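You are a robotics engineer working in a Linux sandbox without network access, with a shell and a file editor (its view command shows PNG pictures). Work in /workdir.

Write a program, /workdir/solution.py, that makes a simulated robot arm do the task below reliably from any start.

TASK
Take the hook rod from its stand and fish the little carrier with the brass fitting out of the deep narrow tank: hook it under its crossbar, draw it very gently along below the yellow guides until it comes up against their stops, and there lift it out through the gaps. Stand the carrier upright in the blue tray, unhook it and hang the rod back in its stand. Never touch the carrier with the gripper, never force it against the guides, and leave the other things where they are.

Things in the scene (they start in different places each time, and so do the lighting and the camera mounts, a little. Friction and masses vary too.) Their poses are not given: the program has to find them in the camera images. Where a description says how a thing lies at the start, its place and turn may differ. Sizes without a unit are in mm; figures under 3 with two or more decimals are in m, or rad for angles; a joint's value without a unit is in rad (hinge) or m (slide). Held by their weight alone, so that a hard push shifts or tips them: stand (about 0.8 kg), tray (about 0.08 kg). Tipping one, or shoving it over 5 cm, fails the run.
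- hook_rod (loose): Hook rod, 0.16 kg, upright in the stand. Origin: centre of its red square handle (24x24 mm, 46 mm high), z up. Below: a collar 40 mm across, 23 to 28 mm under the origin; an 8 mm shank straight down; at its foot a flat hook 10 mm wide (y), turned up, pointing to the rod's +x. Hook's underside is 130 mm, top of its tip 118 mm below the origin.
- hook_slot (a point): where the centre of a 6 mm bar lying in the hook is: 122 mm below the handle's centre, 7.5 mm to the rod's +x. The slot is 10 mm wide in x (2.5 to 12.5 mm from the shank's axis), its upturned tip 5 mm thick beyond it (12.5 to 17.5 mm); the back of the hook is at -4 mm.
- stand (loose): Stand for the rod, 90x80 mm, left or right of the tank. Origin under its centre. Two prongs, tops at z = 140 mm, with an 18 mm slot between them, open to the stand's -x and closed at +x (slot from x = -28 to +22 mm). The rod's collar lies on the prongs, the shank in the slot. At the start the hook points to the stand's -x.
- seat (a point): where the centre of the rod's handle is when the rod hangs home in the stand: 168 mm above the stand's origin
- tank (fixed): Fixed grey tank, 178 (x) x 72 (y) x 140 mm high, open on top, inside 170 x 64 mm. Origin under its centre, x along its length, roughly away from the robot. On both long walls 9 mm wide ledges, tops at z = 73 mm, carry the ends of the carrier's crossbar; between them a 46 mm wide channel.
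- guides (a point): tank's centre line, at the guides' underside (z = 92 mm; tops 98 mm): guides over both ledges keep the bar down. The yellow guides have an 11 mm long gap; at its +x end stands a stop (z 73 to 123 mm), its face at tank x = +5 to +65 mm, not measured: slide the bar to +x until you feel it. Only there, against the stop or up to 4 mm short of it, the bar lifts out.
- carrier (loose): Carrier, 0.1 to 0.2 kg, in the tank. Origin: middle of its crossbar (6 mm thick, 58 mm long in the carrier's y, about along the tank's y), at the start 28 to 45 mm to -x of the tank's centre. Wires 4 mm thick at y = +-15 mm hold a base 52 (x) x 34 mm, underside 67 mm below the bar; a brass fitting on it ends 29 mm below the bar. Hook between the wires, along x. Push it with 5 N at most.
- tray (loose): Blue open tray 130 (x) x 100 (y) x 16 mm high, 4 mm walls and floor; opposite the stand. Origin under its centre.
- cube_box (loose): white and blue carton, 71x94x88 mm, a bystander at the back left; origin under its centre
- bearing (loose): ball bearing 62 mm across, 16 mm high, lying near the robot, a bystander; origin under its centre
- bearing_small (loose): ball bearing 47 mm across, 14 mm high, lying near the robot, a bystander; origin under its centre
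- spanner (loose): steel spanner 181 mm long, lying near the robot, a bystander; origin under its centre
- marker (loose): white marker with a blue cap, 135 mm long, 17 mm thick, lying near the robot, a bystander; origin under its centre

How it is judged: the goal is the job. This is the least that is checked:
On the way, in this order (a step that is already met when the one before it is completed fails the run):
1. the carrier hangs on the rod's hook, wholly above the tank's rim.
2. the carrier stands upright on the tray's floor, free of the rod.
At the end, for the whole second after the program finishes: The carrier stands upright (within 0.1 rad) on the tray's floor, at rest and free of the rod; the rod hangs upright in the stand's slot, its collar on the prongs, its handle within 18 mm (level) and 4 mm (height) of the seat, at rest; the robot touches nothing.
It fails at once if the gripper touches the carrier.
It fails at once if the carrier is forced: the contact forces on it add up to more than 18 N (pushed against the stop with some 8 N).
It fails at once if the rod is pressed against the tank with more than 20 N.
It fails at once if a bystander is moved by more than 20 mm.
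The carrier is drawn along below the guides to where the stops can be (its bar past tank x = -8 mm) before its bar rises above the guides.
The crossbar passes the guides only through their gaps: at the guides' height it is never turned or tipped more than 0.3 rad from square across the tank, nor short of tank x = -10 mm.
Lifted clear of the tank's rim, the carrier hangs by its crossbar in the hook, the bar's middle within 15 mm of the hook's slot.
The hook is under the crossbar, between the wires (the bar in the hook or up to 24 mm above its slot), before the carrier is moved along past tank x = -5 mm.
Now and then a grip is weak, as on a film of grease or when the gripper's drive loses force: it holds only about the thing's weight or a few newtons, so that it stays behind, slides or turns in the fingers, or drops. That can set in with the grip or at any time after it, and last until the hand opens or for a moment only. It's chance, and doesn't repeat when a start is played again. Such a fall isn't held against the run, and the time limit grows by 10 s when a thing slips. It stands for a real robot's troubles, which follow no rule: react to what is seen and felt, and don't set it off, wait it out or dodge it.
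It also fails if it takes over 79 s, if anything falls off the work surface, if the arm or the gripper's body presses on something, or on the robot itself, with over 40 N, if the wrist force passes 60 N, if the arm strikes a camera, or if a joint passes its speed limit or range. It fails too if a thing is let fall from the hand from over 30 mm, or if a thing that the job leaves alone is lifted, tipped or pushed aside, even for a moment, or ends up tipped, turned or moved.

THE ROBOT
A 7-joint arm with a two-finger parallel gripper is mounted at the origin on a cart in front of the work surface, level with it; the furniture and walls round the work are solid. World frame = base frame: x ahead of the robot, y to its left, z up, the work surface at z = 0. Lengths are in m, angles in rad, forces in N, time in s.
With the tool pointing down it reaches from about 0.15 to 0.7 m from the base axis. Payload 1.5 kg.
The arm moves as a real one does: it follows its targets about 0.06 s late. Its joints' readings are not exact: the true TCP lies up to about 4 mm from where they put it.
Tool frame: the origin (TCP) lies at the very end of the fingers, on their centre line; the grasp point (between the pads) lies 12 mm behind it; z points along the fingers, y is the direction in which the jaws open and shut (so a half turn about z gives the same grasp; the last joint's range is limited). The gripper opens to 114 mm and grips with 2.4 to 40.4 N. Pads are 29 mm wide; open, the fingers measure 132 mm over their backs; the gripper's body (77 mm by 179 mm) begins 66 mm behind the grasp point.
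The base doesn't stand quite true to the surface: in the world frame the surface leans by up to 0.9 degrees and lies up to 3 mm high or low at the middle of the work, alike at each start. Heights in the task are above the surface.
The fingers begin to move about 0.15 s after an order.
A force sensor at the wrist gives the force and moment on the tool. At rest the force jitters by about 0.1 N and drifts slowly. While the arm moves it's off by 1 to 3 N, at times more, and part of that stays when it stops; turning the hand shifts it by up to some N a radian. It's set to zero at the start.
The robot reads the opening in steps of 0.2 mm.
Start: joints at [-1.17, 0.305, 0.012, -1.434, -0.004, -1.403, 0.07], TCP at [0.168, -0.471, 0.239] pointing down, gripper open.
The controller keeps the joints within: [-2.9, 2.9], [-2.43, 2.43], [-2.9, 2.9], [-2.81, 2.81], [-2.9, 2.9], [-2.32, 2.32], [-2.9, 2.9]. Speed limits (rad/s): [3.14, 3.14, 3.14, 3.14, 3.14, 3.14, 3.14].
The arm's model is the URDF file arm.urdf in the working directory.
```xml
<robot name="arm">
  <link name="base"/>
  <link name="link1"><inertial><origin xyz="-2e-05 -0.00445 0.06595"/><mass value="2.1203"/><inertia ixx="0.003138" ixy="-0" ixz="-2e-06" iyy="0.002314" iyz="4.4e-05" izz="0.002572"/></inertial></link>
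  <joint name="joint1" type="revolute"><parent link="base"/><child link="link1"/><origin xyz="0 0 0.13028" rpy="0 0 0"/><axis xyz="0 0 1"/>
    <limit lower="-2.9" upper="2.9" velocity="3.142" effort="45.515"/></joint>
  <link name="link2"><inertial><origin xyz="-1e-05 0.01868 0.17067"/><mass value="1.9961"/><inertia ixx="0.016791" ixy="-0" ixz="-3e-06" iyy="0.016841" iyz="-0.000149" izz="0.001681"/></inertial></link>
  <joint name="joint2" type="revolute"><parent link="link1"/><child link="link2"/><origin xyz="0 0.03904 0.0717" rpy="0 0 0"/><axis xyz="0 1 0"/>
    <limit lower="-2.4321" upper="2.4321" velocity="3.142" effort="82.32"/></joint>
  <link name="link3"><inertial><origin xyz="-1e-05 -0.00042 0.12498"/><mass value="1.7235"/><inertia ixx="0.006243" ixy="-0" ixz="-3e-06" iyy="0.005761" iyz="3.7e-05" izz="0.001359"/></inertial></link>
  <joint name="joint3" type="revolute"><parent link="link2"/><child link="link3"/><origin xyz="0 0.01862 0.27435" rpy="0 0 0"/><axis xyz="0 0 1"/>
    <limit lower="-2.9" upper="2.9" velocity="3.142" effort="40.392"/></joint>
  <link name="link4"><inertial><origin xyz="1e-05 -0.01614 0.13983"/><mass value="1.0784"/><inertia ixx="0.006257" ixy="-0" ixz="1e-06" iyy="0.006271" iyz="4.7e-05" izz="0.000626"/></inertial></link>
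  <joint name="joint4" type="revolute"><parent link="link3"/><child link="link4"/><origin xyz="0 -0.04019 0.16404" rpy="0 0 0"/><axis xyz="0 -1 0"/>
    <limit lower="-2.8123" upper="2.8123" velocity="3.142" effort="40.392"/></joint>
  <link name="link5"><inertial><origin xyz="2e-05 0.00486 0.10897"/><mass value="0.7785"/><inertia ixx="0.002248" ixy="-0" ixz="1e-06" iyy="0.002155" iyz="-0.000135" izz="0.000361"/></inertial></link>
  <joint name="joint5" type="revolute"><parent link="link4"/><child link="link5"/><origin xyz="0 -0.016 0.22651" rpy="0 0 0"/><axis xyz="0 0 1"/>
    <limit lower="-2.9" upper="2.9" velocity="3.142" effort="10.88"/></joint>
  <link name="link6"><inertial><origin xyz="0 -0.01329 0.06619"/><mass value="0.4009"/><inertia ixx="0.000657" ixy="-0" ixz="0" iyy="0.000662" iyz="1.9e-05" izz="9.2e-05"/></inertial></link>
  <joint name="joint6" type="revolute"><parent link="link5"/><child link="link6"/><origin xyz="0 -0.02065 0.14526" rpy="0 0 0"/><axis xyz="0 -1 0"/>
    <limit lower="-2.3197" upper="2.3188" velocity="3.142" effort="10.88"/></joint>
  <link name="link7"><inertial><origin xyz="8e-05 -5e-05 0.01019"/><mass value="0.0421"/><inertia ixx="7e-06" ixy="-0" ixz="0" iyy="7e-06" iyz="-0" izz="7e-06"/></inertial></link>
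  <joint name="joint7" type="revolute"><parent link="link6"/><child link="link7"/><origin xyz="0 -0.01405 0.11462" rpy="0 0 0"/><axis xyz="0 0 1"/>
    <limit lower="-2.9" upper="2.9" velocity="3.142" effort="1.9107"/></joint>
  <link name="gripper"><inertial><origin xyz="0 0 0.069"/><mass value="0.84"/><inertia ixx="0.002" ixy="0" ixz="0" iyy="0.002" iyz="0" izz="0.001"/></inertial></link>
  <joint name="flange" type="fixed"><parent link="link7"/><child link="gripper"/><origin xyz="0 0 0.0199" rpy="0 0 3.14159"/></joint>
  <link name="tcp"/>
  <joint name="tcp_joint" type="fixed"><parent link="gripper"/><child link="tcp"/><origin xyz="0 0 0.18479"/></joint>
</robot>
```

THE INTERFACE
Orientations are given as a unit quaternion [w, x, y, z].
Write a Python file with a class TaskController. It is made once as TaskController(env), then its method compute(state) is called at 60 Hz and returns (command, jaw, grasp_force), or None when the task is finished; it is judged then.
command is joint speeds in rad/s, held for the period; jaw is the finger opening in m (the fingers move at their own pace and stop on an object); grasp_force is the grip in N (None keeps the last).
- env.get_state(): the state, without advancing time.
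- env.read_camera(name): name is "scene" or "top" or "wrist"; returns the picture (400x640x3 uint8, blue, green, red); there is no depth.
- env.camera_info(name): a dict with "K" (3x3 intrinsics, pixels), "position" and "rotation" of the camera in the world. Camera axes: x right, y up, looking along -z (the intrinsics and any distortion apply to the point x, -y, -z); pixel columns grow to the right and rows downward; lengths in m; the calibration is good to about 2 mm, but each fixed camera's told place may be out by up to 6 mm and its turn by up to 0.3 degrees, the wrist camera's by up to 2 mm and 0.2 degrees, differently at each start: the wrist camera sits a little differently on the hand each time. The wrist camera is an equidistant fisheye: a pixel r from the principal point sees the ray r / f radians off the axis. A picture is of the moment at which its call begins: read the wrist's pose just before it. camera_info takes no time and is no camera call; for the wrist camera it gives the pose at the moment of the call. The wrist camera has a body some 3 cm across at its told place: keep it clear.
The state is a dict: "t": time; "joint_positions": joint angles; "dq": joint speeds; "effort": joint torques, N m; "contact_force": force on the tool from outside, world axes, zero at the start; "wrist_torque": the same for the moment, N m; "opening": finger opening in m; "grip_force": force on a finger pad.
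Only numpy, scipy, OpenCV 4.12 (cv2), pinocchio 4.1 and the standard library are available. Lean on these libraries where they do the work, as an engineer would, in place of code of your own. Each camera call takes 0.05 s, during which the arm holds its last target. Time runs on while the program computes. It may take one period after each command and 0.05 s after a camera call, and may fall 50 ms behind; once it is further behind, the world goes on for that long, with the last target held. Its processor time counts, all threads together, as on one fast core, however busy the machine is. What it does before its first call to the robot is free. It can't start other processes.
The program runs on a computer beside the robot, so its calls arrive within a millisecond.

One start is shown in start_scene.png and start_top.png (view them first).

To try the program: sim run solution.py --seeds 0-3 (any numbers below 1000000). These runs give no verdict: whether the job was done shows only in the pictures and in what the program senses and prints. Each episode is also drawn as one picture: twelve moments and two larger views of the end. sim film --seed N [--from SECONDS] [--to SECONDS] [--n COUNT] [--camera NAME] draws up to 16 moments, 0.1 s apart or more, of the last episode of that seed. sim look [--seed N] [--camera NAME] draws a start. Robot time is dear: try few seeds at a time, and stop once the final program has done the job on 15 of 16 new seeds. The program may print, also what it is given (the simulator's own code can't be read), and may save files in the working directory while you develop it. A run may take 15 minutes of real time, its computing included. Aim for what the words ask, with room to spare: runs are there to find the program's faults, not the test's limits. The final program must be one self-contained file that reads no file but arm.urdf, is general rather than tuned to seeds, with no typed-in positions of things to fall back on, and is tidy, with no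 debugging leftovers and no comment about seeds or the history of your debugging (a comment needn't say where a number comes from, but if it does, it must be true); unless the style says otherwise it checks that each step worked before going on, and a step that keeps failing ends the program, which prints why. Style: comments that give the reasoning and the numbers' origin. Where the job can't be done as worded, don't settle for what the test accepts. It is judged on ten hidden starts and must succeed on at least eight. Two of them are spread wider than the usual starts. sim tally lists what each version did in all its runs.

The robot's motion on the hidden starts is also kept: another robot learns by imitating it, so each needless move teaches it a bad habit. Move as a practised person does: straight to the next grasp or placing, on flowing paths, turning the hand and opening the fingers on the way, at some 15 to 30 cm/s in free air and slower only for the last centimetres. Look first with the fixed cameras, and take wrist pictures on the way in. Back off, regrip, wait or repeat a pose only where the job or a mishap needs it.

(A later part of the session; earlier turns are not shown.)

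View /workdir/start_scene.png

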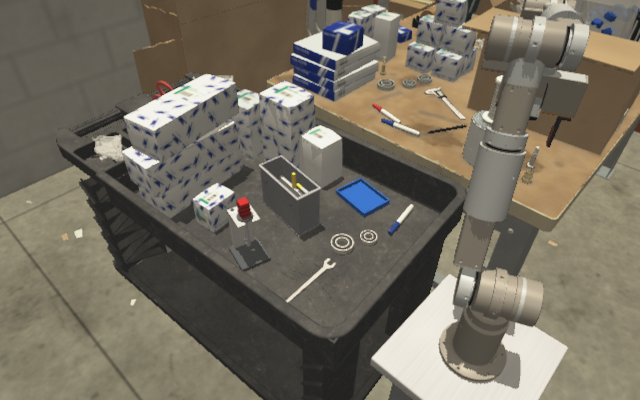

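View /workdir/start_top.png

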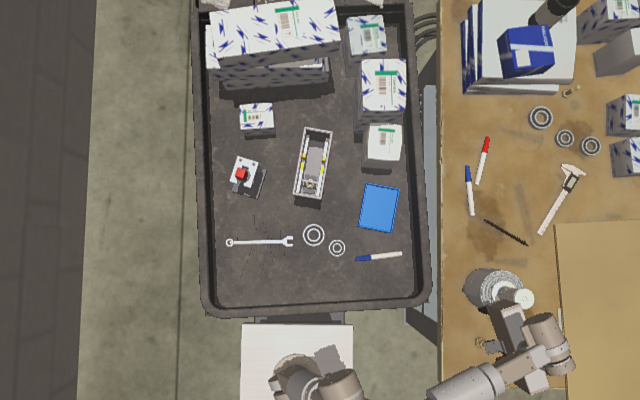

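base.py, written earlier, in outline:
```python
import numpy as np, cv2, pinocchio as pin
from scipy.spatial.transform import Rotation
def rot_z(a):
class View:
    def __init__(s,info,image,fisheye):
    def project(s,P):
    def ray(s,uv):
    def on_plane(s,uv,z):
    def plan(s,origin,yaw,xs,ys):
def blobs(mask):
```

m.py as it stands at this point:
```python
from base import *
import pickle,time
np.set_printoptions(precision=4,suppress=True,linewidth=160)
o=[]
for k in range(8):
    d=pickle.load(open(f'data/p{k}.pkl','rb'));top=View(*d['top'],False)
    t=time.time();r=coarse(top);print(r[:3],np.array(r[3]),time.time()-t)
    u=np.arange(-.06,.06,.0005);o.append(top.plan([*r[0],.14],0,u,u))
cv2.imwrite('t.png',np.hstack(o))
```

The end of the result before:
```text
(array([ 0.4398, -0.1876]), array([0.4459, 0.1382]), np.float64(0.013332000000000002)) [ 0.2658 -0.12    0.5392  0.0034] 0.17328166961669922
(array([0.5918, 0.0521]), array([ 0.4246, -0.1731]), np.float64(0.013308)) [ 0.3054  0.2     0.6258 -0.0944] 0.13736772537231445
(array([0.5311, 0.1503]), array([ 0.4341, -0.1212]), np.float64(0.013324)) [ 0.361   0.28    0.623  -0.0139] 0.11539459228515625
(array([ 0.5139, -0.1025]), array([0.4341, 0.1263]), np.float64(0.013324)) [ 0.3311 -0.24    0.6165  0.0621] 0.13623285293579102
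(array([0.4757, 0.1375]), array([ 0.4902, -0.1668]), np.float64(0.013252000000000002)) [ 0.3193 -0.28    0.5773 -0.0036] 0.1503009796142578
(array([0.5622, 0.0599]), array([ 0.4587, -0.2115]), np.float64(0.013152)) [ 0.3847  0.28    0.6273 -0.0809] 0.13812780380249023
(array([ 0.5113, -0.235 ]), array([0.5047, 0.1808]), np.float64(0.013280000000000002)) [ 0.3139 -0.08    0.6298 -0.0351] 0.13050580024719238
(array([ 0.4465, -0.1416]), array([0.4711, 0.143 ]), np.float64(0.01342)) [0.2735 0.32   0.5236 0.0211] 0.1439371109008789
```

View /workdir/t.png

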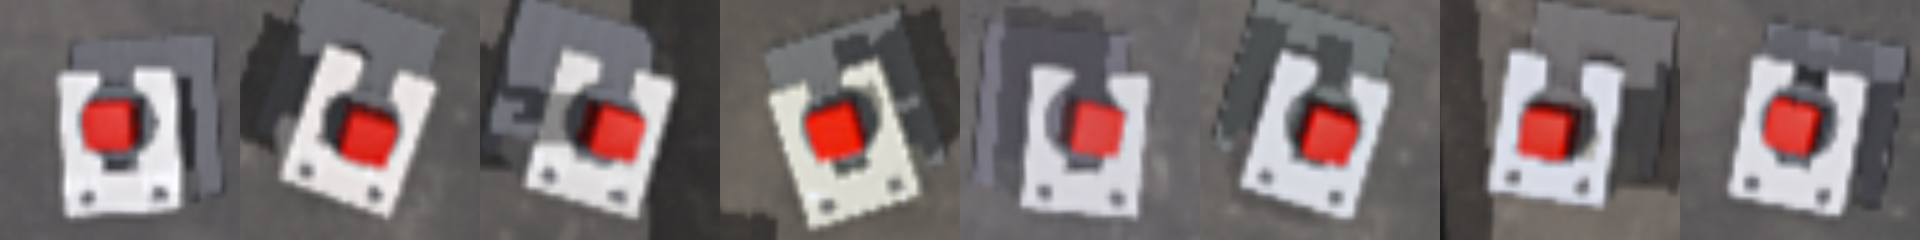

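```bash
cd /workdir; cat >> base.py <<'E'
def stand_yaw(top,h):
    gg=.001;u=np.arange(-.07,.0701,gg)
    X,Y=np.meshgrid(np.arange(-55,56)*gg,np.arange(-55,56)*gg,indexing='ij')
    t=((X>-.028)&(X<.044)&(abs(Y)<.029)&~((X<.022)&(abs(Y)<.009))&(np.hypot(X,Y)>.02)).astype(np.float32)
    best=[]
    for yaw in np.arange(-.9,.9,.04):
        im=top.plan([*h,.14],yaw,u,u).min(2).astype(np.float32)
        _,s,_,loc=cv2.minMaxLoc(cv2.matchTemplate(im,t,cv2.TM_CCOEFF_NORMED))
        best.append((s,yaw,*(h+rot_z(yaw)[:2,:2]@[u[loc[1]+55],u[loc[0]+55]])))
    return max(best)
DOWN=np.diag([1.,-1,-1])
class Arm:
    def __init__(s):
        s.m=pin.buildModelFromUrdf('arm.urdf');s.d=s.m.createData();s.f=s.m.getFrameId('tcp')
    def fk(s,q):
        pin.framesForwardKinematics(s.m,s.d,q);return s.d.oMf[s.f].copy()
    def start(s,q):
        s.q=q.copy();T=s.fk(q);yaw=np.arctan2(T.rotation[1,0],T.rotation[0,0])
        s.base=np.r_[T.translation,pin.log3(rot_z(-yaw)@T.rotation@DOWN)[:2],yaw];s.goal=s.base.copy();s.legs=[];s.pose=s.base.copy();s.t=0
    def add(s,goal,speed,ramp):
        d=np.array(goal)-s.goal;T=max(np.linalg.norm(d[:3])/speed,np.linalg.norm(d[3:])/1.2,ramp)
        s.legs.append((s.t,T,ramp,d));s.goal=np.array(goal,float);return T
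    def step(s):
        s.t+=DT
        def I(t,r):
            return 0 if t<=0 else t-r/2 if t>=r else t/2-r/(2*np.pi)*np.sin(np.pi*t/r)
        p=s.base.copy()
        for t0,T,r,d in s.legs:p+=d*(I(s.t-t0,r)-I(s.t-t0-T,r))/T
        s.pose=p
        R=rot_z(p[5])@pin.exp3(np.r_[p[3:5],0])@DOWN;q=s.q.copy()
        for i in range(2):
            T=s.fk(q);J=pin.computeFrameJacobian(s.m,s.d,q,s.f,pin.LOCAL_WORLD_ALIGNED)
            e=np.r_[p[:3]-T.translation,pin.log3(R@T.rotation.T),-.01*q[2]]
            q+=np.linalg.solve(np.vstack([J,np.eye(7)[2]]),e)
        v=(q-s.q)/DT;v/=max(1,abs(v).max()/2.4);s.q=s.q+v*DT;return v
E
cat > ex1.py <<'E'
import pickle,os
exec(open('base.py').read())
class TaskController:
    def __init__(s,env):
        s.env=env;s.arm=Arm();s.g=s.run();s.jaw=.114;s.force=40;s.log=[];s.pics=[]
    def compute(s,st):
        s.st=st
        try:next(s.g)
        except StopIteration:
            pickle.dump((s.log,s.pics),open('data/e1.pkl','wb'));return None
        s.log.append((st,s.arm.q.copy(),s.arm.pose.copy()))
        return s.arm.step(),s.jaw,s.force
    def wait(s,T):
        for i in range(round(T/DT)):yield
    def go(s,p,yaw,v=.25,r=.4,stop=True):
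        T=s.arm.add([*p,0,0,yaw],v,r);yield from s.wait(T+(r+.25 if stop else 0))
    def pic(s,tag):
        st=s.env.get_state();s.pics.append((tag,st,s.env.camera_info('wrist'),s.env.read_camera('wrist')))
    def run(s):
        top=View(s.env.camera_info('top'),s.env.read_camera('top'),False)
        h,tray,_,tank=coarse(top);sy=stand_yaw(top,h);print(h,tray,tank,sy)
        a=s.arm;a.start(s.env.get_state()['joint_positions'])
        yield from s.go(a.goal[:3]+[-.01,.12,.04],a.goal[5],stop=False)
        c=np.array(sy[2:]);y=sy[1]
        yield from s.go([*c,.28],y);s.pic('stand280');s.jaw=.06
        yield from s.go([*c,.22],y);s.pic('stand220')
        yield from s.go([*c,.25],y,stop=False)
        k=np.array(tank[2:]);ty=tank[1];ux=rot_z(ty)[:2,0]
        yield from s.go([*(k-.03*ux),.25],ty);s.pic('tank250')
        yield from s.go([*(k-.03*ux),.17],ty);s.pic('tank170')
        yield from s.go([*(k-.03*ux),.26],ty,stop=False)
        yield from s.go([*tray,.26],ty);s.pic('tray')
E
sim run ex1.py --seeds 3; cat > m.py <<'E'
from base import *
import pickle
log,pics=pickle.load(open('data/e1.pkl','rb'))
cv2.imwrite('t.png',np.vstack([np.hstack([cv2.resize(p[3][80:340,170:470],None,fx=3,fy=3,interpolation=cv2.INTER_CUBIC) for p in pics[i:i+2]]) for i in (0,2)]))
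E
python3 m.py; python3 -c "import matplotlib"
```

View /workdir/t.png

```text
seed 3: ran (9.78 s, 0.12 s of it while the program computed)
  peaks (forces smoothed over 0.04 s; joint_speed as a share of its limit): {'wrist_N': 1.85, 'joint_speed': 0.25}
  printed:
    [ 0.43982051 -0.18761538] [0.44592151 0.13818214] (0.2657690644264221, np.float64(-0.11999999999999944), np.float64(0.5391988206665275), np.float64(0.0033697148123964515)) (0.9021333456039429, np.float64(0.06000000000000083), np.float64(0.4428750784467979), np.float64(-0.1884336931358814))
seed 3 drawn, picture: /workdir/pics/film_9_3.png
1 run
Traceback (most recent call last):
  File "<string>", line 1, in <module>
    import matplotlib
ModuleNotFoundError: No module named 'matplotlib'
```

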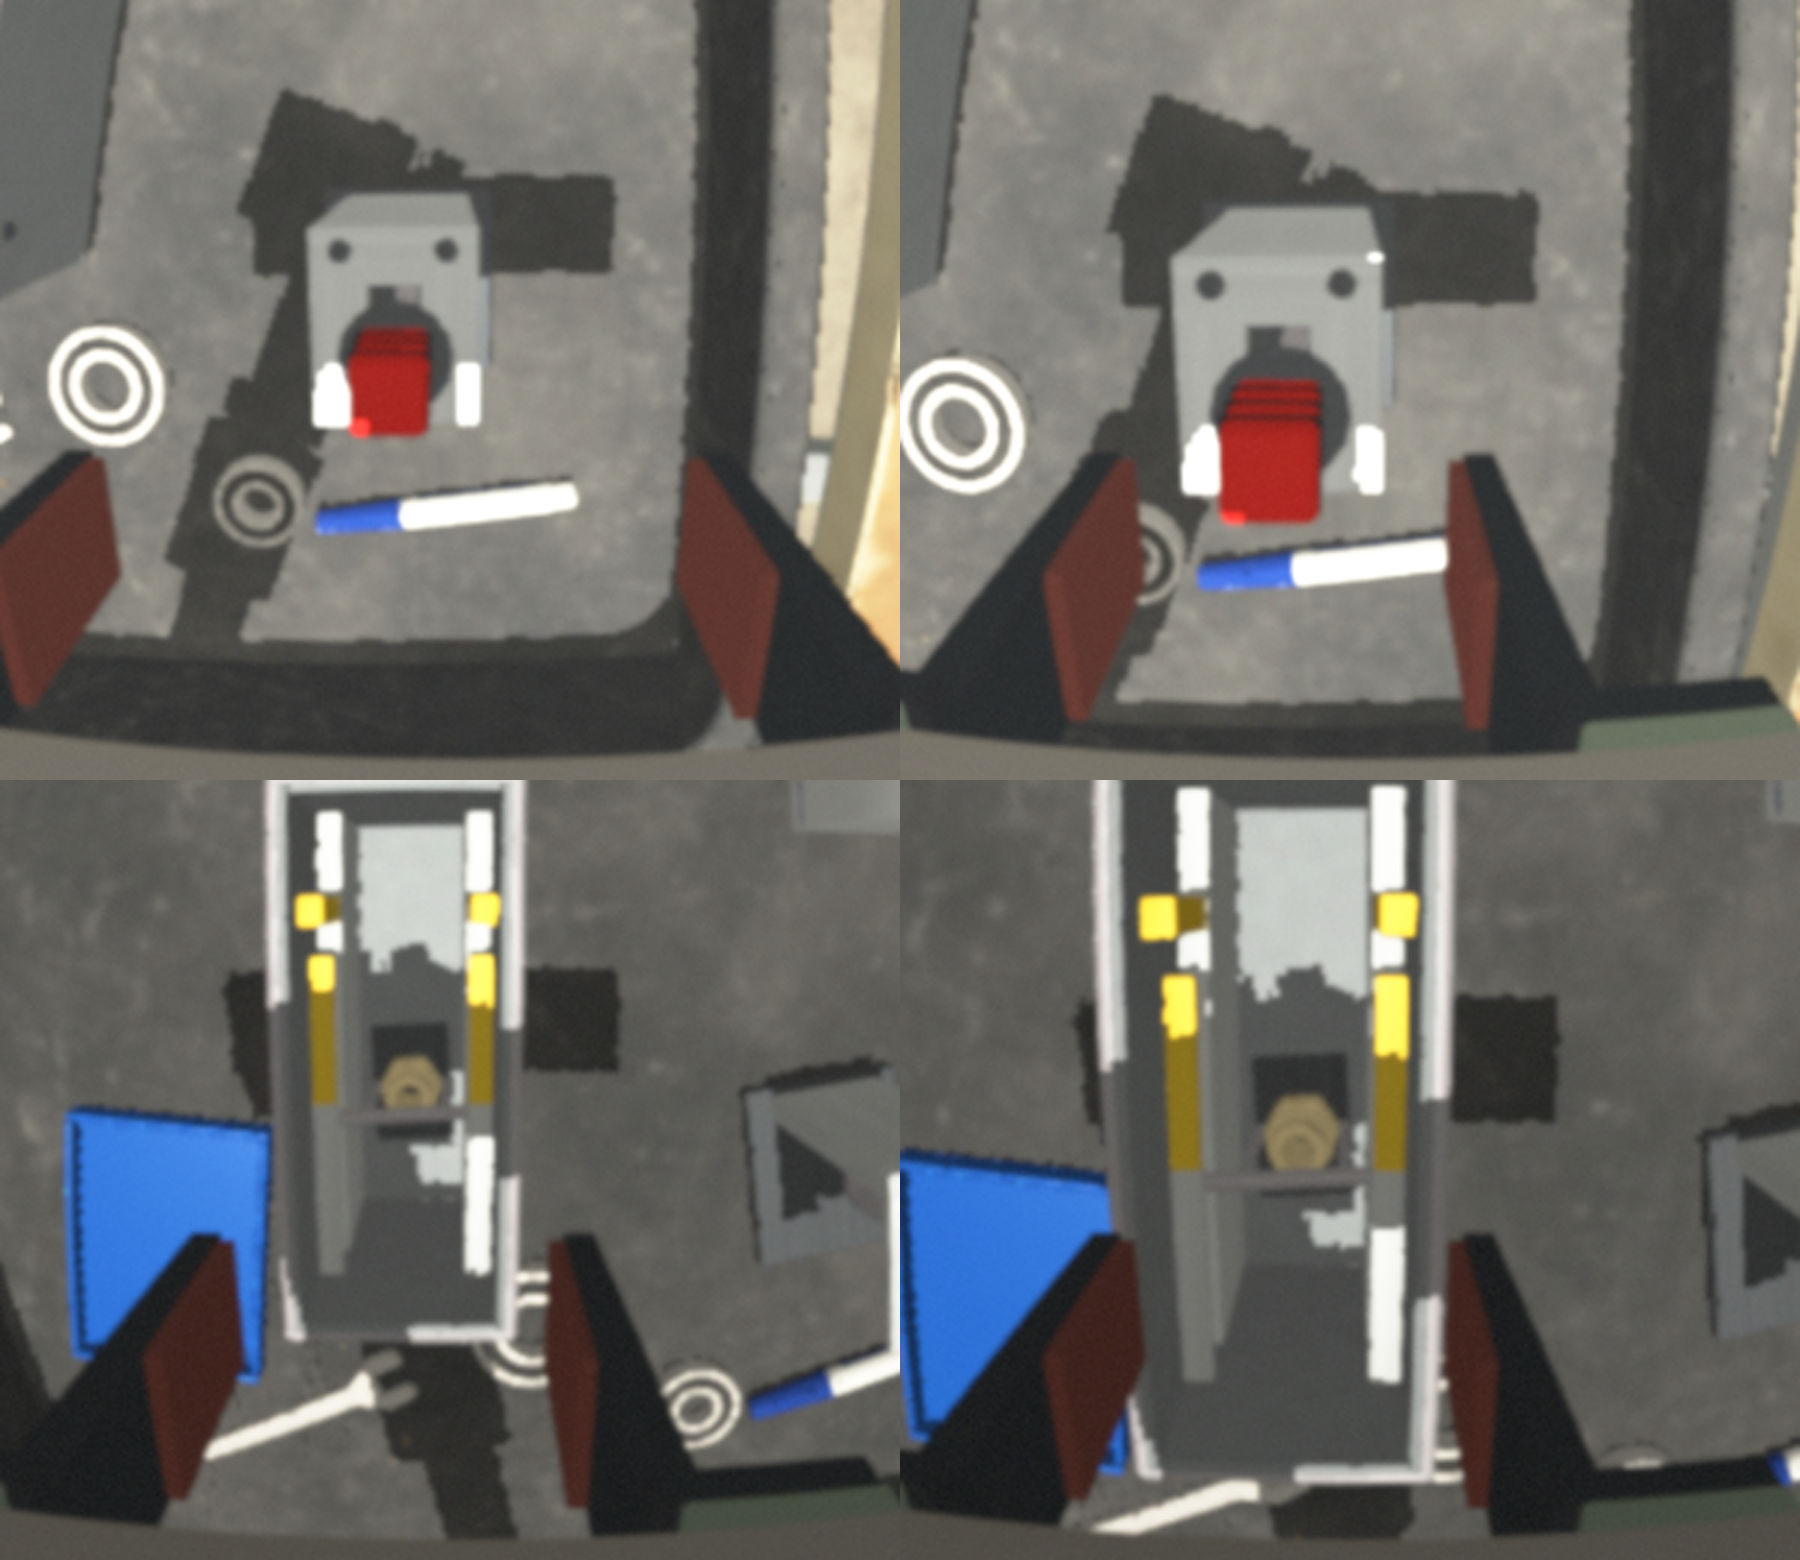

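```bash
cd /workdir; cat > m.py <<'E'
from base import *
import pickle
np.set_printoptions(precision=4,suppress=True,linewidth=200)
log,pics=pickle.load(open('data/e1.pkl','rb'))
V=[View(p[2],p[3],True) for p in pics]
def grid(im,xs,ys):
    im=im.copy()
    for i,x in enumerate(xs):
        if abs(x*100-round(x*100))<1e-3: im[i,::6]=(0,255,0);cv2.putText(im,str(round(x*1000)),(0,i),0,.4,(0,255,255))
    for i,x in enumerate(ys):
        if abs(x*100-round(x*100))<1e-3: im[::6,i]=(0,255,0)
    return im
u=np.arange(-300,300)*.0002
a=[grid(V[i].plan([.4429,-.1884,z],.06,u,u),u,u) for i,z in((0,.14),(1,.14),(1,.191))]
xs=np.arange(-500,500)*.0002
b=[grid(V[i].plan([.5392,.0034,z],-.12,xs,u),xs,u) for i,z in((3,.14),(3,.098),(2,.098))]
cv2.imwrite('t.png',np.vstack([np.hstack(a),np.hstack(b)]))
arm=Arm()
for st,q,p in log[::15]:
    print(round(st['t'],2),p[:3],(arm.fk(st['joint_positions']).translation-p[:3])*1e3,st['contact_force'],st['wrist_torque'],st['opening'])
E
python3 m.py
```

View /workdir/t.png

```text
0.0 [ 0.1711 -0.4681  0.2365] [-0.1542 -0.0594 -0.005 ] [0. 0. 0.] [-0.0023 -0.0032 -0.0049] 0.114345
0.42 [ 0.1698 -0.4524  0.2417] [-0.8371 -9.9772 -1.2234] [ 0.0716 -0.1718 -0.8891] [-0.0351 -0.0263 -0.0088] 0.11411400000000001
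0.67 [ 0.1652 -0.3971  0.2601] [ -1.2315 -15.6584  -1.8891] [ 0.3308  0.3346 -0.137 ] [ 0.0247 -0.0147 -0.01  ] 0.11411400000000001
0.92 [ 0.1758 -0.3443  0.2752] [-11.6028 -11.4816   1.3474] [-0.9446  1.4496 -0.0568] [ 0.0797  0.0609 -0.0018] 0.11411400000000001
1.17 [ 0.2263 -0.3111  0.2773] [-15.6479  -8.5217   2.9903] [-0.1929  0.2351 -0.1421] [-0.0228  0.0178 -0.0054] 0.11411400000000001
1.42 [ 0.2807 -0.2803  0.278 ] [-15.886   -6.5966   2.5137] [ 0.1698 -0.3778  0.0273] [-0.0122  0.0046 -0.0031] 0.11411400000000001
1.67 [ 0.3351 -0.2495  0.2787] [-15.6581  -6.9159   2.6914] [-0.7672  0.1046  0.0693] [ 0.0081 -0.0105  0.0105] 0.11411400000000001
1.92 [ 0.3895 -0.2187  0.2793] [-15.6058  -7.4483   2.8954] [ 0.1006 -0.6471 -1.0116] [ 0.017  -0.0101 -0.0004] 0.11411400000000001
2.17 [ 0.4354 -0.1926  0.2799] [-8.3927 -5.6472  3.0176] [ 0.661   0.186  -0.1033] [ 0.0154 -0.1302  0.0152] 0.11411400000000001
2.42 [ 0.4429 -0.1884  0.28  ] [-1.1513 -2.6761  2.8327] [-0.359  -0.2817  0.0512] [ 0.0223 -0.0186 -0.0014] 0.11411400000000001
2.72 [ 0.4429 -0.1884  0.2799] [-0.3769 -3.8276  2.2692] [-0.4701  0.0904 -0.3179] [ 0.0176 -0.0033  0.0026] 0.11411400000000001
2.97 [ 0.4429 -0.1884  0.2643] [ 1.1591 -4.4046 10.0434] [ 0.0376 -0.2368 -0.076 ] [ 0.0215 -0.0096  0.0045] 0.10164000000000001
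3.22 [ 0.4429 -0.1884  0.2299] [ 0.7834 -4.2099  9.2803] [-0.3461 -0.6294 -0.2774] [ 0.0333 -0.0069  0.0003] 0.073689
3.47 [ 0.4429 -0.1884  0.22  ] [ 0.3512 -4.3198  2.457 ] [-0.4881 -0.0268 -0.4373] [ 0.0206 -0.0198 -0.0035] 0.06006
3.72 [ 0.4429 -0.1884  0.22  ] [ 0.294  -4.3215  2.0862] [-0.4448 -0.034  -0.0976] [ 0.0382 -0.0123  0.0004] 0.06006
4.02 [ 0.4429 -0.1884  0.225 ] [-0.7305 -3.9052 -2.7204] [-0.0216 -0.1392 -0.6135] [ 0.03   -0.006  -0.0017] 0.06006
4.27 [ 0.4433 -0.1873  0.2421] [-0.5244 -5.3281 -4.0209] [ 0.1705 -0.1577 -0.3498] [ 0.0005 -0.001  -0.0009] 0.06006
4.52 [ 0.455  -0.1528  0.25  ] [ -6.8399 -20.1906   1.3638] [-0.5759  0.7501 -0.6447] [ 0.0766 -0.0111  0.0038] 0.06006
4.77 [ 0.4751 -0.0938  0.25  ] [ -4.1845 -17.5259   4.2189] [-1.076  -0.3609 -0.2821] [-0.0209  0.0048  0.0089] 0.06006
5.02 [ 0.4953 -0.0346  0.25  ] [ -4.4275 -16.9707   5.0117] [ 0.2024 -0.1431 -0.6023] [ 0.0057  0.0075 -0.0036] 0.06006
5.27 [0.5086 0.0047 0.25  ] [ 0.156  -7.5741  4.9422] [ 0.1175  0.5473 -0.6356] [ 0.0817 -0.0081 -0.0052] 0.06006
5.52 [0.5094 0.007  0.25  ] [ 1.4737 -4.0312  3.3943] [-0.2816  0.1507 -0.2926] [ 0.011  -0.0108 -0.0079] 0.06006
5.82 [0.5094 0.007  0.2484] [ 1.6208 -3.578   3.7155] [-0.0853 -0.0167 -0.0387] [ 0.014  -0.0085 -0.0013] 0.06006
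6.07 [0.5094 0.007  0.2166] [ 3.6245 -3.7423 13.7826] [-0.3678 -0.4806  0.4516] [ 0.0135 -0.0046 -0.0092] 0.06006
6.32 [0.5094 0.007  0.1757] [ 3.1458 -3.7627  8.8673] [-0.6691  0.2878 -1.0861] [ 0.0202 -0.0046 -0.003 ] 0.06006
6.57 [0.5094 0.007  0.17  ] [ 2.8032 -3.7252  2.451 ] [-0.3423  0.1601  0.1366] [ 0.0114 -0.0099 -0.0013] 0.06006
6.87 [0.5094 0.007  0.1703] [ 2.3885 -3.7381  1.6229] [-0.4001  0.1517 -0.1383] [ 0.0222 -0.0083 -0.0013] 0.06006
7.12 [0.5094 0.007  0.1969] [ -1.6785  -3.9548 -12.4045] [ 0.2002  0.3914 -1.4841] [ 0.0243 -0.0057 -0.006 ] 0.06006
7.37 [0.507  0.0119 0.2476] [  2.6063  -8.5024 -10.5241] [ 0.1831 -0.0235  0.4134] [ 0.0135 -0.0333 -0.0009] 0.06006
7.62 [0.4858 0.0557 0.26  ] [  9.7197 -18.53     1.5883] [0.5308 0.6228 0.0926] [ 0.0796 -0.0919 -0.0013] 0.06006
7.87 [0.4589 0.1113 0.26  ] [  9.0505 -14.2103   1.8434] [-0.6208 -0.7898  0.28  ] [ 0.0291 -0.0044  0.0034] 0.06006
8.12 [0.4461 0.1378 0.26  ] [ 4.0267 -3.1366  1.9436] [-0.4972  0.1734  0.0044] [0.0608 0.0183 0.0065] 0.06006
8.37 [0.4459 0.1382 0.26  ] [ 2.7262 -2.0959  1.8477] [-0.3312 -0.1586 -0.2897] [ 0.0234 -0.0146 -0.0051] 0.06006
```

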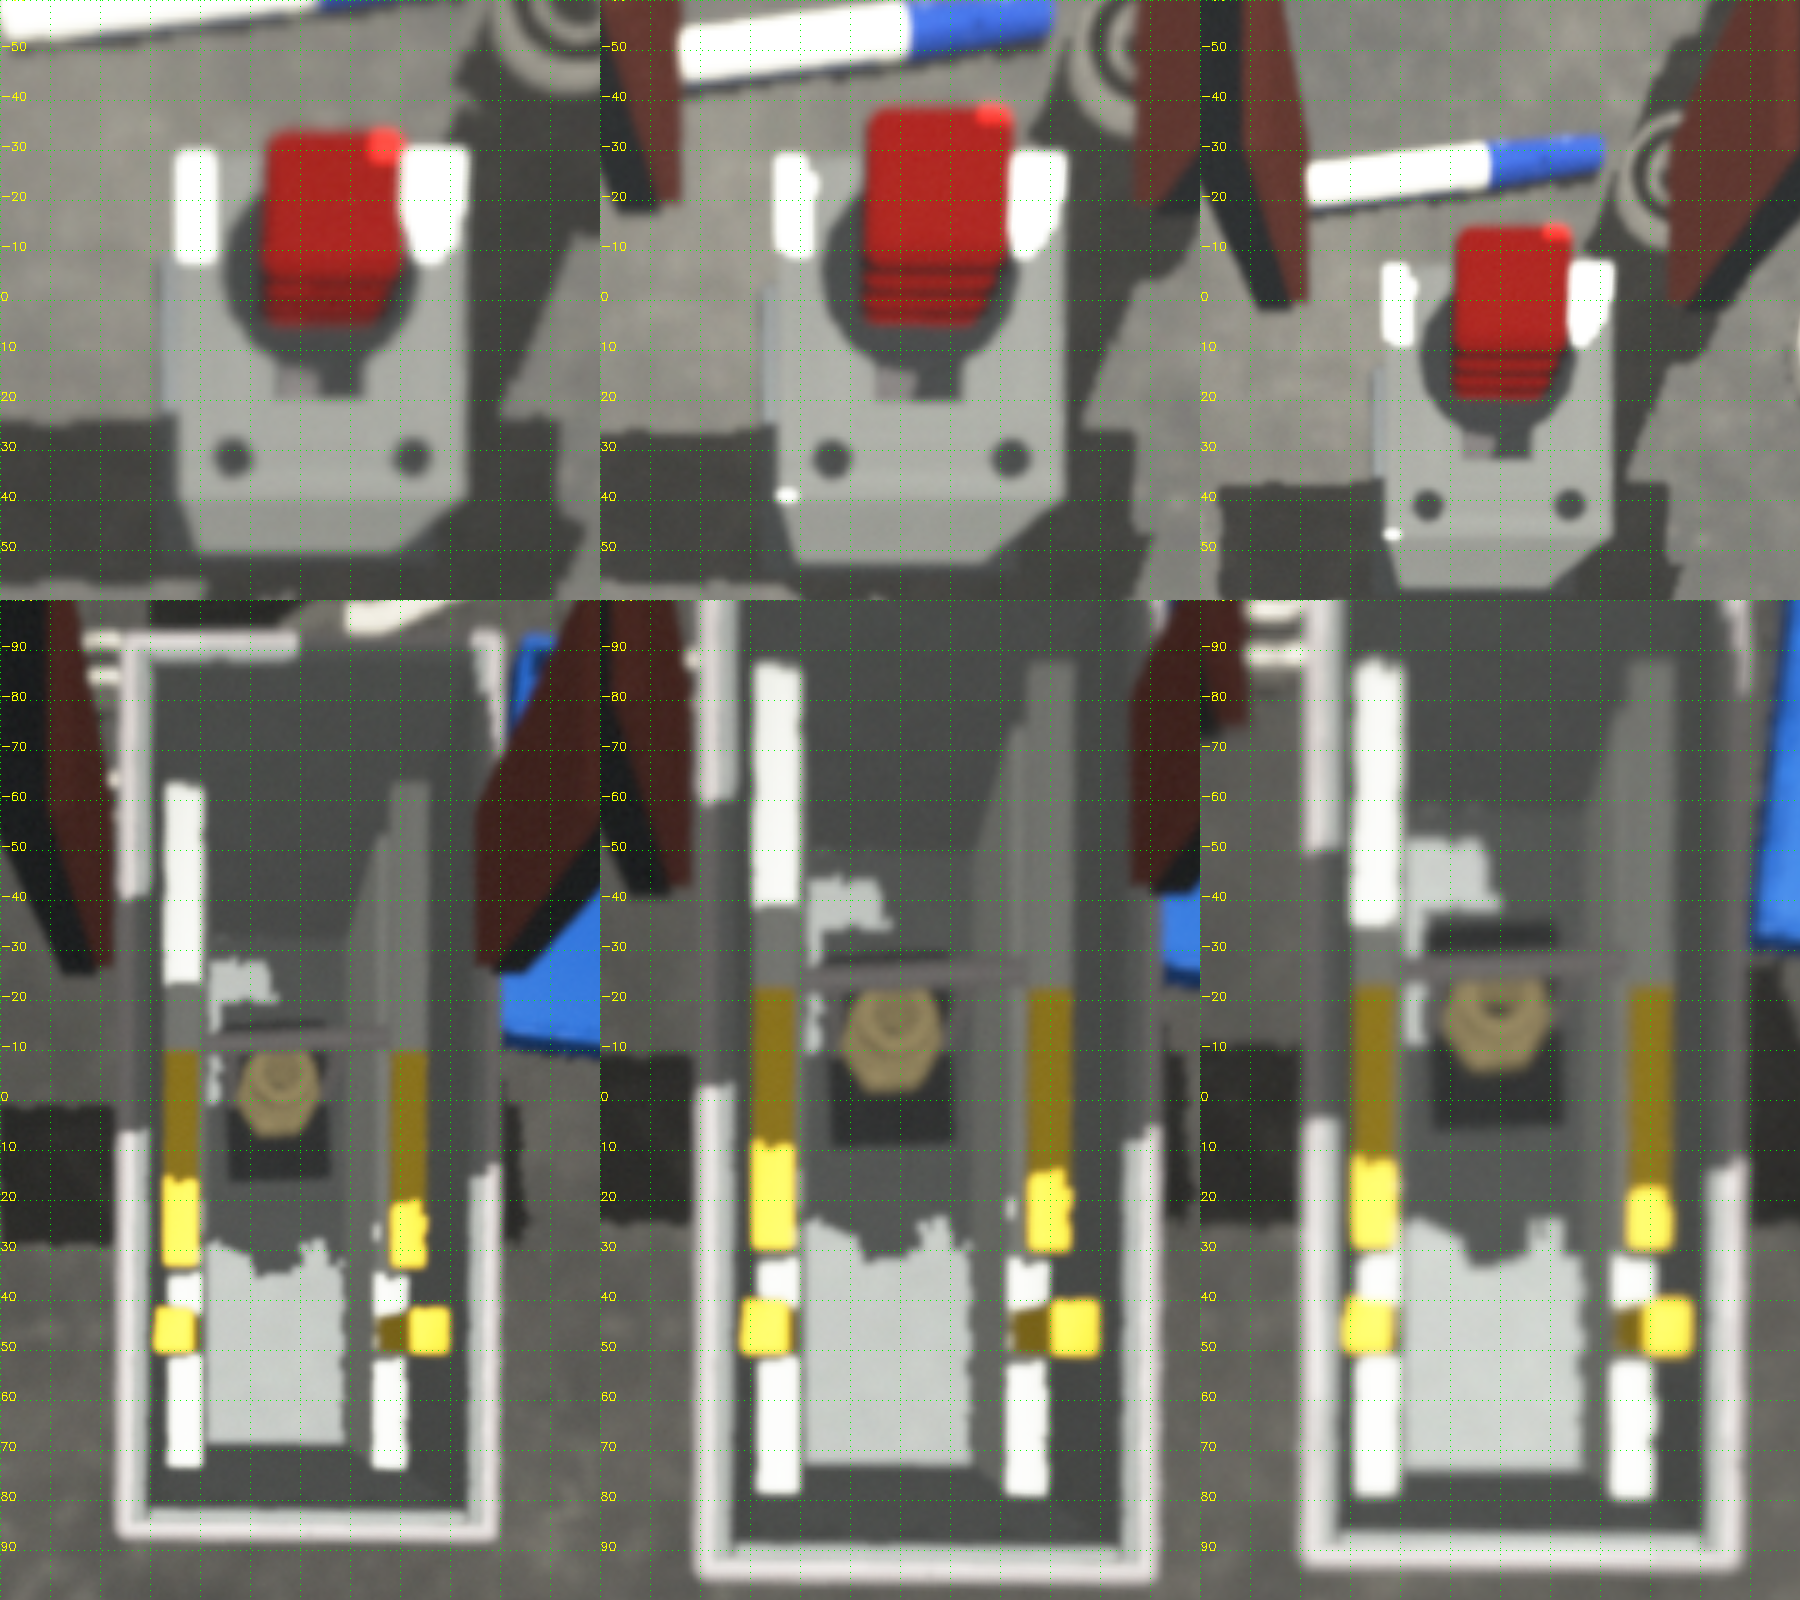

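```bash
cd /workdir; cat > m.py <<'E'
from base import *
import pickle
np.set_printoptions(precision=2,suppress=True,linewidth=200)
log,pics=pickle.load(open('data/e1.pkl','rb'))
Q=np.array([l[1] for l in log]);M=np.array([l[0]['joint_positions'] for l in log])
for i in range(4,len(log),10):
    print(round(log[i][0]['t'],2),(M[i]-.5*Q[i-4]-.5*Q[i-3])*1e3,'v',(Q[i]-Q[i-1])*60,'eff',log[i][0]['effort'])
for i in range(150,175):print(round(log[i][0]['t'],3),(M[i]-Q[i])*1e3,log[i][0]['contact_force'])
E
python3 m.py
```

```text
0.23 [-0.16 -0.03  0.06  0.01 -0.24 -0.01  0.09] v [ 0.02 -0.03 -0.02 -0.03  0.   -0.    0.  ] eff [  0.61 -20.1   -1.39   8.28  -0.47  -0.21  -0.04]
0.4 [-2.29 -1.1   0.07  2.12 -2.05  1.86 -2.2 ] v [ 0.11 -0.33 -0.01 -0.31  0.   -0.01  0.1 ] eff [  1.09 -21.77  -1.78   6.69  -0.71  -0.38   0.06]
0.57 [-5.98 -2.56 -1.84  2.2  -3.45  0.48 -0.45] v [ 0.2  -0.55 -0.01 -0.46 -0.   -0.07  0.19] eff [  1.06 -18.88  -1.38   6.66  -0.58  -0.28   0.09]
0.73 [-0.79 -3.94 -1.07  3.2  -1.7  -0.82 -0.42] v [ 0.26 -0.52 -0.01 -0.39 -0.01 -0.13  0.2 ] eff [  0.3  -15.09  -1.63   6.61  -0.79  -0.2    0.01]
0.9 [-0.88 -4.06 -7.    4.6  -3.25 -6.52 -1.09] v [ 0.51 -0.25 -0.01 -0.16 -0.   -0.08 -0.09] eff [  1.04 -10.71  -0.62   6.56  -0.54  -0.01   0.03]
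1.07 [-1.9  -3.5  -7.48  5.46 -3.01 -5.4  -1.88] v [ 0.66  0.02 -0.01  0.03 -0.   -0.01 -0.34] eff [  0.93 -11.17  -0.58   6.73  -0.34  -0.2   -0.07]
1.23 [ 0.82 -6.8  -1.2  -0.11 -3.   -3.32 -0.45] v [ 0.64  0.09 -0.    0.1  -0.   -0.01 -0.36] eff [ 0.07 -5.9  -1.11 10.64 -0.35 -0.22 -0.03]
1.4 [-0.08 -7.6  -1.77 -1.17 -3.33 -5.14 -2.04] v [ 0.6   0.14 -0.    0.16 -0.   -0.02 -0.39] eff [ 0.94 -6.08 -0.97 10.6  -0.43 -0.32 -0.09]
1.57 [ 0.47 -7.48 -1.52 -0.92 -3.15 -5.26 -2.61] v [ 0.56  0.2  -0.    0.22 -0.   -0.03 -0.43] eff [ 0.85 -6.6  -1.22 10.64 -0.45 -0.27 -0.07]
1.73 [ 0.25 -7.24 -1.39 -0.61 -3.1  -5.29 -3.22] v [ 0.51  0.25 -0.    0.29 -0.   -0.04 -0.48] eff [ 0.79 -7.38 -1.18 10.67 -0.49 -0.24 -0.11]
1.9 [ 0.   -7.   -1.34 -0.35 -3.05 -5.38 -4.13] v [ 0.47  0.29 -0.    0.35 -0.   -0.06 -0.53] eff [ 0.81 -8.36 -1.32 10.65 -0.49 -0.22 -0.01]
2.07 [-0.45 -6.96 -1.04 -0.36 -2.84 -4.89 -5.36] v [ 0.36  0.28 -0.    0.36 -0.   -0.08 -0.5 ] eff [ 0.6  -9.66 -1.55 10.64 -0.48 -0.24 -0.04]
2.23 [-1.2  -7.56 -0.46 -1.92 -2.42  1.23 -6.73] v [ 0.11  0.09 -0.    0.12  0.   -0.03 -0.16] eff [  0.03 -11.03  -1.88  10.68  -0.57  -0.37  -0.13]
2.4 [-1.67 -4.91 -1.43  0.87 -3.61 -0.01 -4.23] v [ 0.  0. -0.  0.  0. -0. -0.] eff [  0.62 -10.82  -1.8   10.67  -0.8   -0.32  -0.03]
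2.57 [-1.92 -2.24 -2.9   3.24 -4.32 -0.42 -4.14] v [ 0.  0. -0.  0.  0. -0. -0.] eff [  0.08 -10.64  -1.67  10.68  -0.74  -0.27  -0.06]
2.78 [-2.03 -0.43 -2.87  4.57 -4.65 -0.97 -3.56] v [ 0.    0.   -0.   -0.06  0.    0.07 -0.  ] eff [  0.13 -10.61  -1.68   9.5   -0.7    0.37   0.06]
2.95 [-2.15 -0.41 -2.76  8.4  -4.77 -0.54 -2.95] v [ 0.    0.03 -0.   -0.28  0.    0.31 -0.  ] eff [ 0.17 -9.93 -1.71  6.29 -0.77  0.28  0.08]
3.12 [-2.2   0.35 -2.65  6.5  -4.73  0.36 -2.86] v [ 0.    0.06 -0.   -0.32  0.    0.38 -0.  ] eff [  0.26 -10.63  -1.78   6.64  -0.72   0.29   0.03]
3.28 [-2.3   0.79 -2.53  6.87 -4.71 -1.35 -2.83] v [ 0.    0.03 -0.   -0.15  0.    0.18 -0.  ] eff [  0.22 -11.49  -1.86   6.97  -0.7    0.24   0.08]
3.45 [-2.36  0.53 -2.91  6.33 -4.8  -1.52 -2.6 ] v [ 0.  0. -0. -0.  0.  0. -0.] eff [  0.36 -11.31  -1.65   6.81  -0.78   0.22   0.07]
3.62 [-2.37  0.29 -2.95  5.8  -4.8  -0.76 -2.61] v [ 0.  0. -0.  0.  0. -0. -0.] eff [  0.53 -11.73  -1.7    6.59  -0.76   0.28   0.08]
3.83 [-2.42  0.29 -2.9   5.24 -4.82 -0.67 -2.4 ] v [ 0.   -0.   -0.    0.01  0.   -0.01 -0.  ] eff [  0.67 -12.04  -1.65   6.62  -0.78   0.27   0.08]
4.0 [-2.45  1.31 -2.86  1.53 -4.81  2.19 -2.42] v [ 0.   -0.02 -0.    0.09  0.   -0.12 -0.  ] eff [  0.78 -15.37  -1.64  10.8   -0.82  -0.44   0.08]
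4.17 [-2.45  4.23 -2.83  1.76 -4.74 -4.7  -2.38] v [ 0.   -0.03 -0.    0.16  0.   -0.19 -0.  ] eff [  0.93 -19.78  -1.63  10.82  -0.78  -0.24   0.07]
4.33 [-3.32  2.32 -2.88  4.53 -5.36  2.42 -0.42] v [ 0.18 -0.03 -0.    0.09  0.   -0.13  0.25] eff [  1.04 -19.    -1.58  10.08  -0.61  -0.37  -0.01]
4.5 [-4.76  0.78 -9.93  4.81 -6.   -2.79  3.1 ] v [ 0.48 -0.01 -0.    0.01  0.   -0.02  0.68] eff [  2.55 -18.31  -0.49  10.29  -0.29  -0.28   0.06]
4.67 [ 0.68 -0.63 -4.44  4.72 -6.2   0.83  3.21] v [ 0.52  0.04 -0.    0.06  0.   -0.01  0.73] eff [  0.41 -13.75  -0.41  10.62  -0.26  -0.24   0.01]
4.83 [ 0.51 -4.99 -4.58  5.3  -5.66 -4.6   5.37] v [ 0.5   0.09 -0.    0.12  0.   -0.03  0.72] eff [  0.93 -10.66  -0.48  10.58  -0.44  -0.27   0.07]
5.0 [ 1.39 -5.43 -4.56  5.5  -5.71 -3.31  9.55] v [ 0.48  0.14 -0.    0.19  0.   -0.05  0.7 ] eff [  1.04 -11.11  -0.52  10.62  -0.38  -0.28   0.04]
5.17 [ 0.82 -5.61 -4.15  5.08 -4.91 -0.31  7.8 ] v [ 0.29  0.11 -0.    0.15  0.   -0.04  0.43] eff [  0.02 -11.95  -0.56  10.58  -0.38  -0.25   0.03]
5.33 [ 0.2  -5.53 -4.09  4.44 -4.85  1.34  3.64] v [ 0.03  0.01 -0.    0.02  0.   -0.01  0.05] eff [ -0.08 -12.26  -0.41  10.4   -0.44  -0.31   0.03]
5.5 [-0.74 -2.94 -4.44  4.58 -5.51 -0.    1.81] v [ 0.  0. -0.  0.  0. -0. -0.] eff [ -0.5  -12.13   0.14  10.65  -0.3   -0.29  -0.05]
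5.72 [-0.7  -0.75 -3.54  4.76 -5.49 -0.3  -0.31] v [ 0.  0. -0. -0.  0.  0. -0.] eff [ -1.28 -12.08   0.18  10.67  -0.05  -0.26  -0.09]
5.88 [-1.33 -0.29 -3.17  8.27 -5.33 -2.49 -1.37] v [ 0.    0.03 -0.   -0.18  0.    0.21 -0.  ] eff [ -1.29 -11.13   0.21   5.98  -0.13   0.26  -0.07]
6.05 [-1.85  0.02 -3.15  7.28 -5.02  2.96 -1.74] v [ 0.    0.09 -0.   -0.4   0.    0.49 -0.  ] eff [ -1.21 -11.41   0.26   6.29  -0.12   0.3   -0.06]
6.22 [-2.    0.78 -3.1   7.32 -4.85  1.07 -1.72] v [ 0.    0.11 -0.   -0.31  0.    0.42 -0.  ] eff [ -1.15 -12.82   0.23   6.69  -0.1    0.31  -0.02]
6.38 [-2.09  1.11 -3.07  7.7  -4.76 -0.91 -1.73] v [ 0.    0.03 -0.   -0.08  0.    0.11 -0.  ] eff [ -1.22 -13.62   0.26   6.9   -0.12   0.27  -0.07]
6.55 [-2.12  0.39 -2.75  6.83 -4.92 -0.74 -2.15] v [ 0.  0. -0.  0.  0. -0. -0.] eff [ -1.19 -13.33   0.06   6.36  -0.08   0.29  -0.14]
6.72 [-2.16  0.41 -2.74  5.96 -4.96 -0.03 -2.29] v [ 0.  0. -0.  0.  0. -0. -0.] eff [ -1.14 -13.89   0.01   6.37  -0.06   0.13  -0.06]
6.93 [-2.14  0.76 -2.71  4.59 -4.97  0.14 -2.36] v [ 0.   -0.04 -0.    0.09  0.   -0.13 -0.  ] eff [ -1.19 -16.98   0.03   8.54  -0.02  -0.38  -0.05]
7.1 [-2.14  5.01 -2.71  1.24 -4.59 -7.43 -2.35] v [ 0.   -0.12 -0.    0.36  0.   -0.47 -0.  ] eff [ -1.11 -22.69  -0.02  10.99  -0.19  -0.28  -0.1 ]
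7.27 [-2.15  4.61 -2.8   2.86 -4.73 -2.61 -2.38] v [ 0.02 -0.1  -0.    0.44  0.   -0.54  0.02] eff [ -0.67 -20.69   0.04  10.43  -0.17  -0.27  -0.08]
7.43 [-7.63  3.41 -5.81  1.17 -6.18  1.69 -2.23] v [ 0.28 -0.16 -0.    0.02  0.   -0.19  0.28] eff [  2.2  -20.66   0.03   9.76  -0.18  -0.47   0.07]
7.6 [-7.3   2.1  -3.81  6.26 -6.06  2.08 -1.81] v [ 0.49 -0.2  -0.   -0.26  0.    0.06  0.49] eff [  1.77 -19.31   0.74   5.81  -0.14   0.02   0.03]
7.77 [-1.22  2.39 -1.35  7.52 -4.18 -1.05 -1.59] v [ 0.51 -0.15 -0.   -0.19  0.    0.04  0.51] eff [  1.05 -19.01  -0.02   6.73  -0.32   0.22   0.07]
7.93 [-1.2   2.5  -0.64  8.01 -3.15 -1.36 -1.86] v [ 0.38 -0.08 -0.   -0.1   0.    0.02  0.38] eff [ -0.11 -18.17  -0.32   6.77  -0.38   0.25   0.06]
8.1 [-2.13  2.27 -0.6   7.89 -3.17 -1.22 -3.81] v [ 0.07 -0.01 -0.   -0.01  0.    0.    0.07] eff [ -0.07 -17.92  -0.5    6.7   -0.59   0.23   0.02]
8.27 [-2.53  1.37 -1.01  6.26 -4.38 -0.82 -2.79] v [ 0.  0. -0.  0.  0. -0. -0.] eff [  0.49 -18.27  -1.35   6.67  -0.68   0.24   0.1 ]
2.717 [-2.03 -0.84 -2.88  4.4  -4.64 -0.74 -3.95] [-0.47  0.09 -0.32]
2.733 [-2.04 -0.77 -2.89  4.75 -4.69 -1.06 -3.79] [-0.31  0.01 -0.18]
2.75 [-2.07 -0.7  -2.88  5.27 -4.7  -1.62 -3.78] [-0.49  0.   -0.37]
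2.767 [-2.05 -0.63 -2.85  6.05 -4.66 -2.48 -3.6 ] [-0.53 -0.09 -0.35]
2.783 [-2.06 -0.62 -2.83  7.07 -4.66 -3.65 -3.55] [-0.5  -0.01 -0.31]
2.8 [-2.11 -0.6  -2.82  8.44 -4.68 -5.07 -3.45] [-0.44 -0.17 -0.45]
2.817 [-2.09 -0.64 -2.82 10.15 -4.66 -6.77 -3.38] [-0.49 -0.01 -0.12]
2.833 [-2.09 -0.69 -2.8  12.23 -4.72 -8.77 -3.34] [-0.49  0.04 -0.13]
2.85 [ -2.11  -0.79  -2.78  14.47  -4.77 -10.76  -3.26] [-0.22  0.02  0.48]
2.867 [ -2.12  -1.03  -2.79  16.49  -4.89 -12.24  -3.2 ] [-0.24 -0.13  0.51]
2.883 [ -2.13  -1.25  -2.82  18.23  -4.88 -13.4   -3.15] [-0.54 -0.26  0.66]
2.9 [ -2.15  -1.44  -2.77  19.77  -4.88 -14.32  -3.08] [-0.48 -0.01  0.36]
2.917 [ -2.12  -1.59  -2.77  21.06  -4.93 -15.18  -3.07] [-0.45  0.04  0.2 ]
2.933 [ -2.15  -1.71  -2.74  22.18  -4.87 -15.95  -3.01] [-0.36 -0.03  0.32]
2.95 [ -2.18  -1.85  -2.72  23.14  -4.77 -16.72  -2.94] [-0.48 -0.05  0.11]
2.967 [ -2.17  -1.96  -2.68  23.96  -4.8  -17.48  -2.93] [ 0.04 -0.24 -0.08]
2.983 [ -2.18  -2.06  -2.68  24.62  -4.79 -18.23  -2.88] [-0.21 -0.06  0.2 ]
3.0 [ -2.21  -2.19  -2.67  25.11  -4.79 -18.99  -2.86] [-0.52 -0.08  0.02]
3.017 [ -2.22  -2.32  -2.7   25.56  -4.83 -19.78  -2.87] [-0.36 -0.33 -0.04]
3.033 [ -2.21  -2.41  -2.69  25.89  -4.81 -20.62  -2.85] [-0.55 -0.29 -0.14]
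3.05 [ -2.22  -2.53  -2.66  26.16  -4.76 -21.3   -2.86] [-0.62 -0.38  0.08]
3.067 [ -2.21  -2.62  -2.65  26.26  -4.75 -21.82  -2.86] [-0.81 -0.46  0.39]
3.083 [ -2.21  -2.7   -2.64  26.3   -4.74 -22.16  -2.86] [-1.28 -0.   -0.43]
3.1 [ -2.23  -2.78  -2.61  26.19  -4.71 -22.28  -2.85] [-1.24 -0.16 -0.23]
3.117 [ -2.23  -2.81  -2.62  25.94  -4.74 -22.24  -2.86] [-0.97  0.26 -0.18]
```

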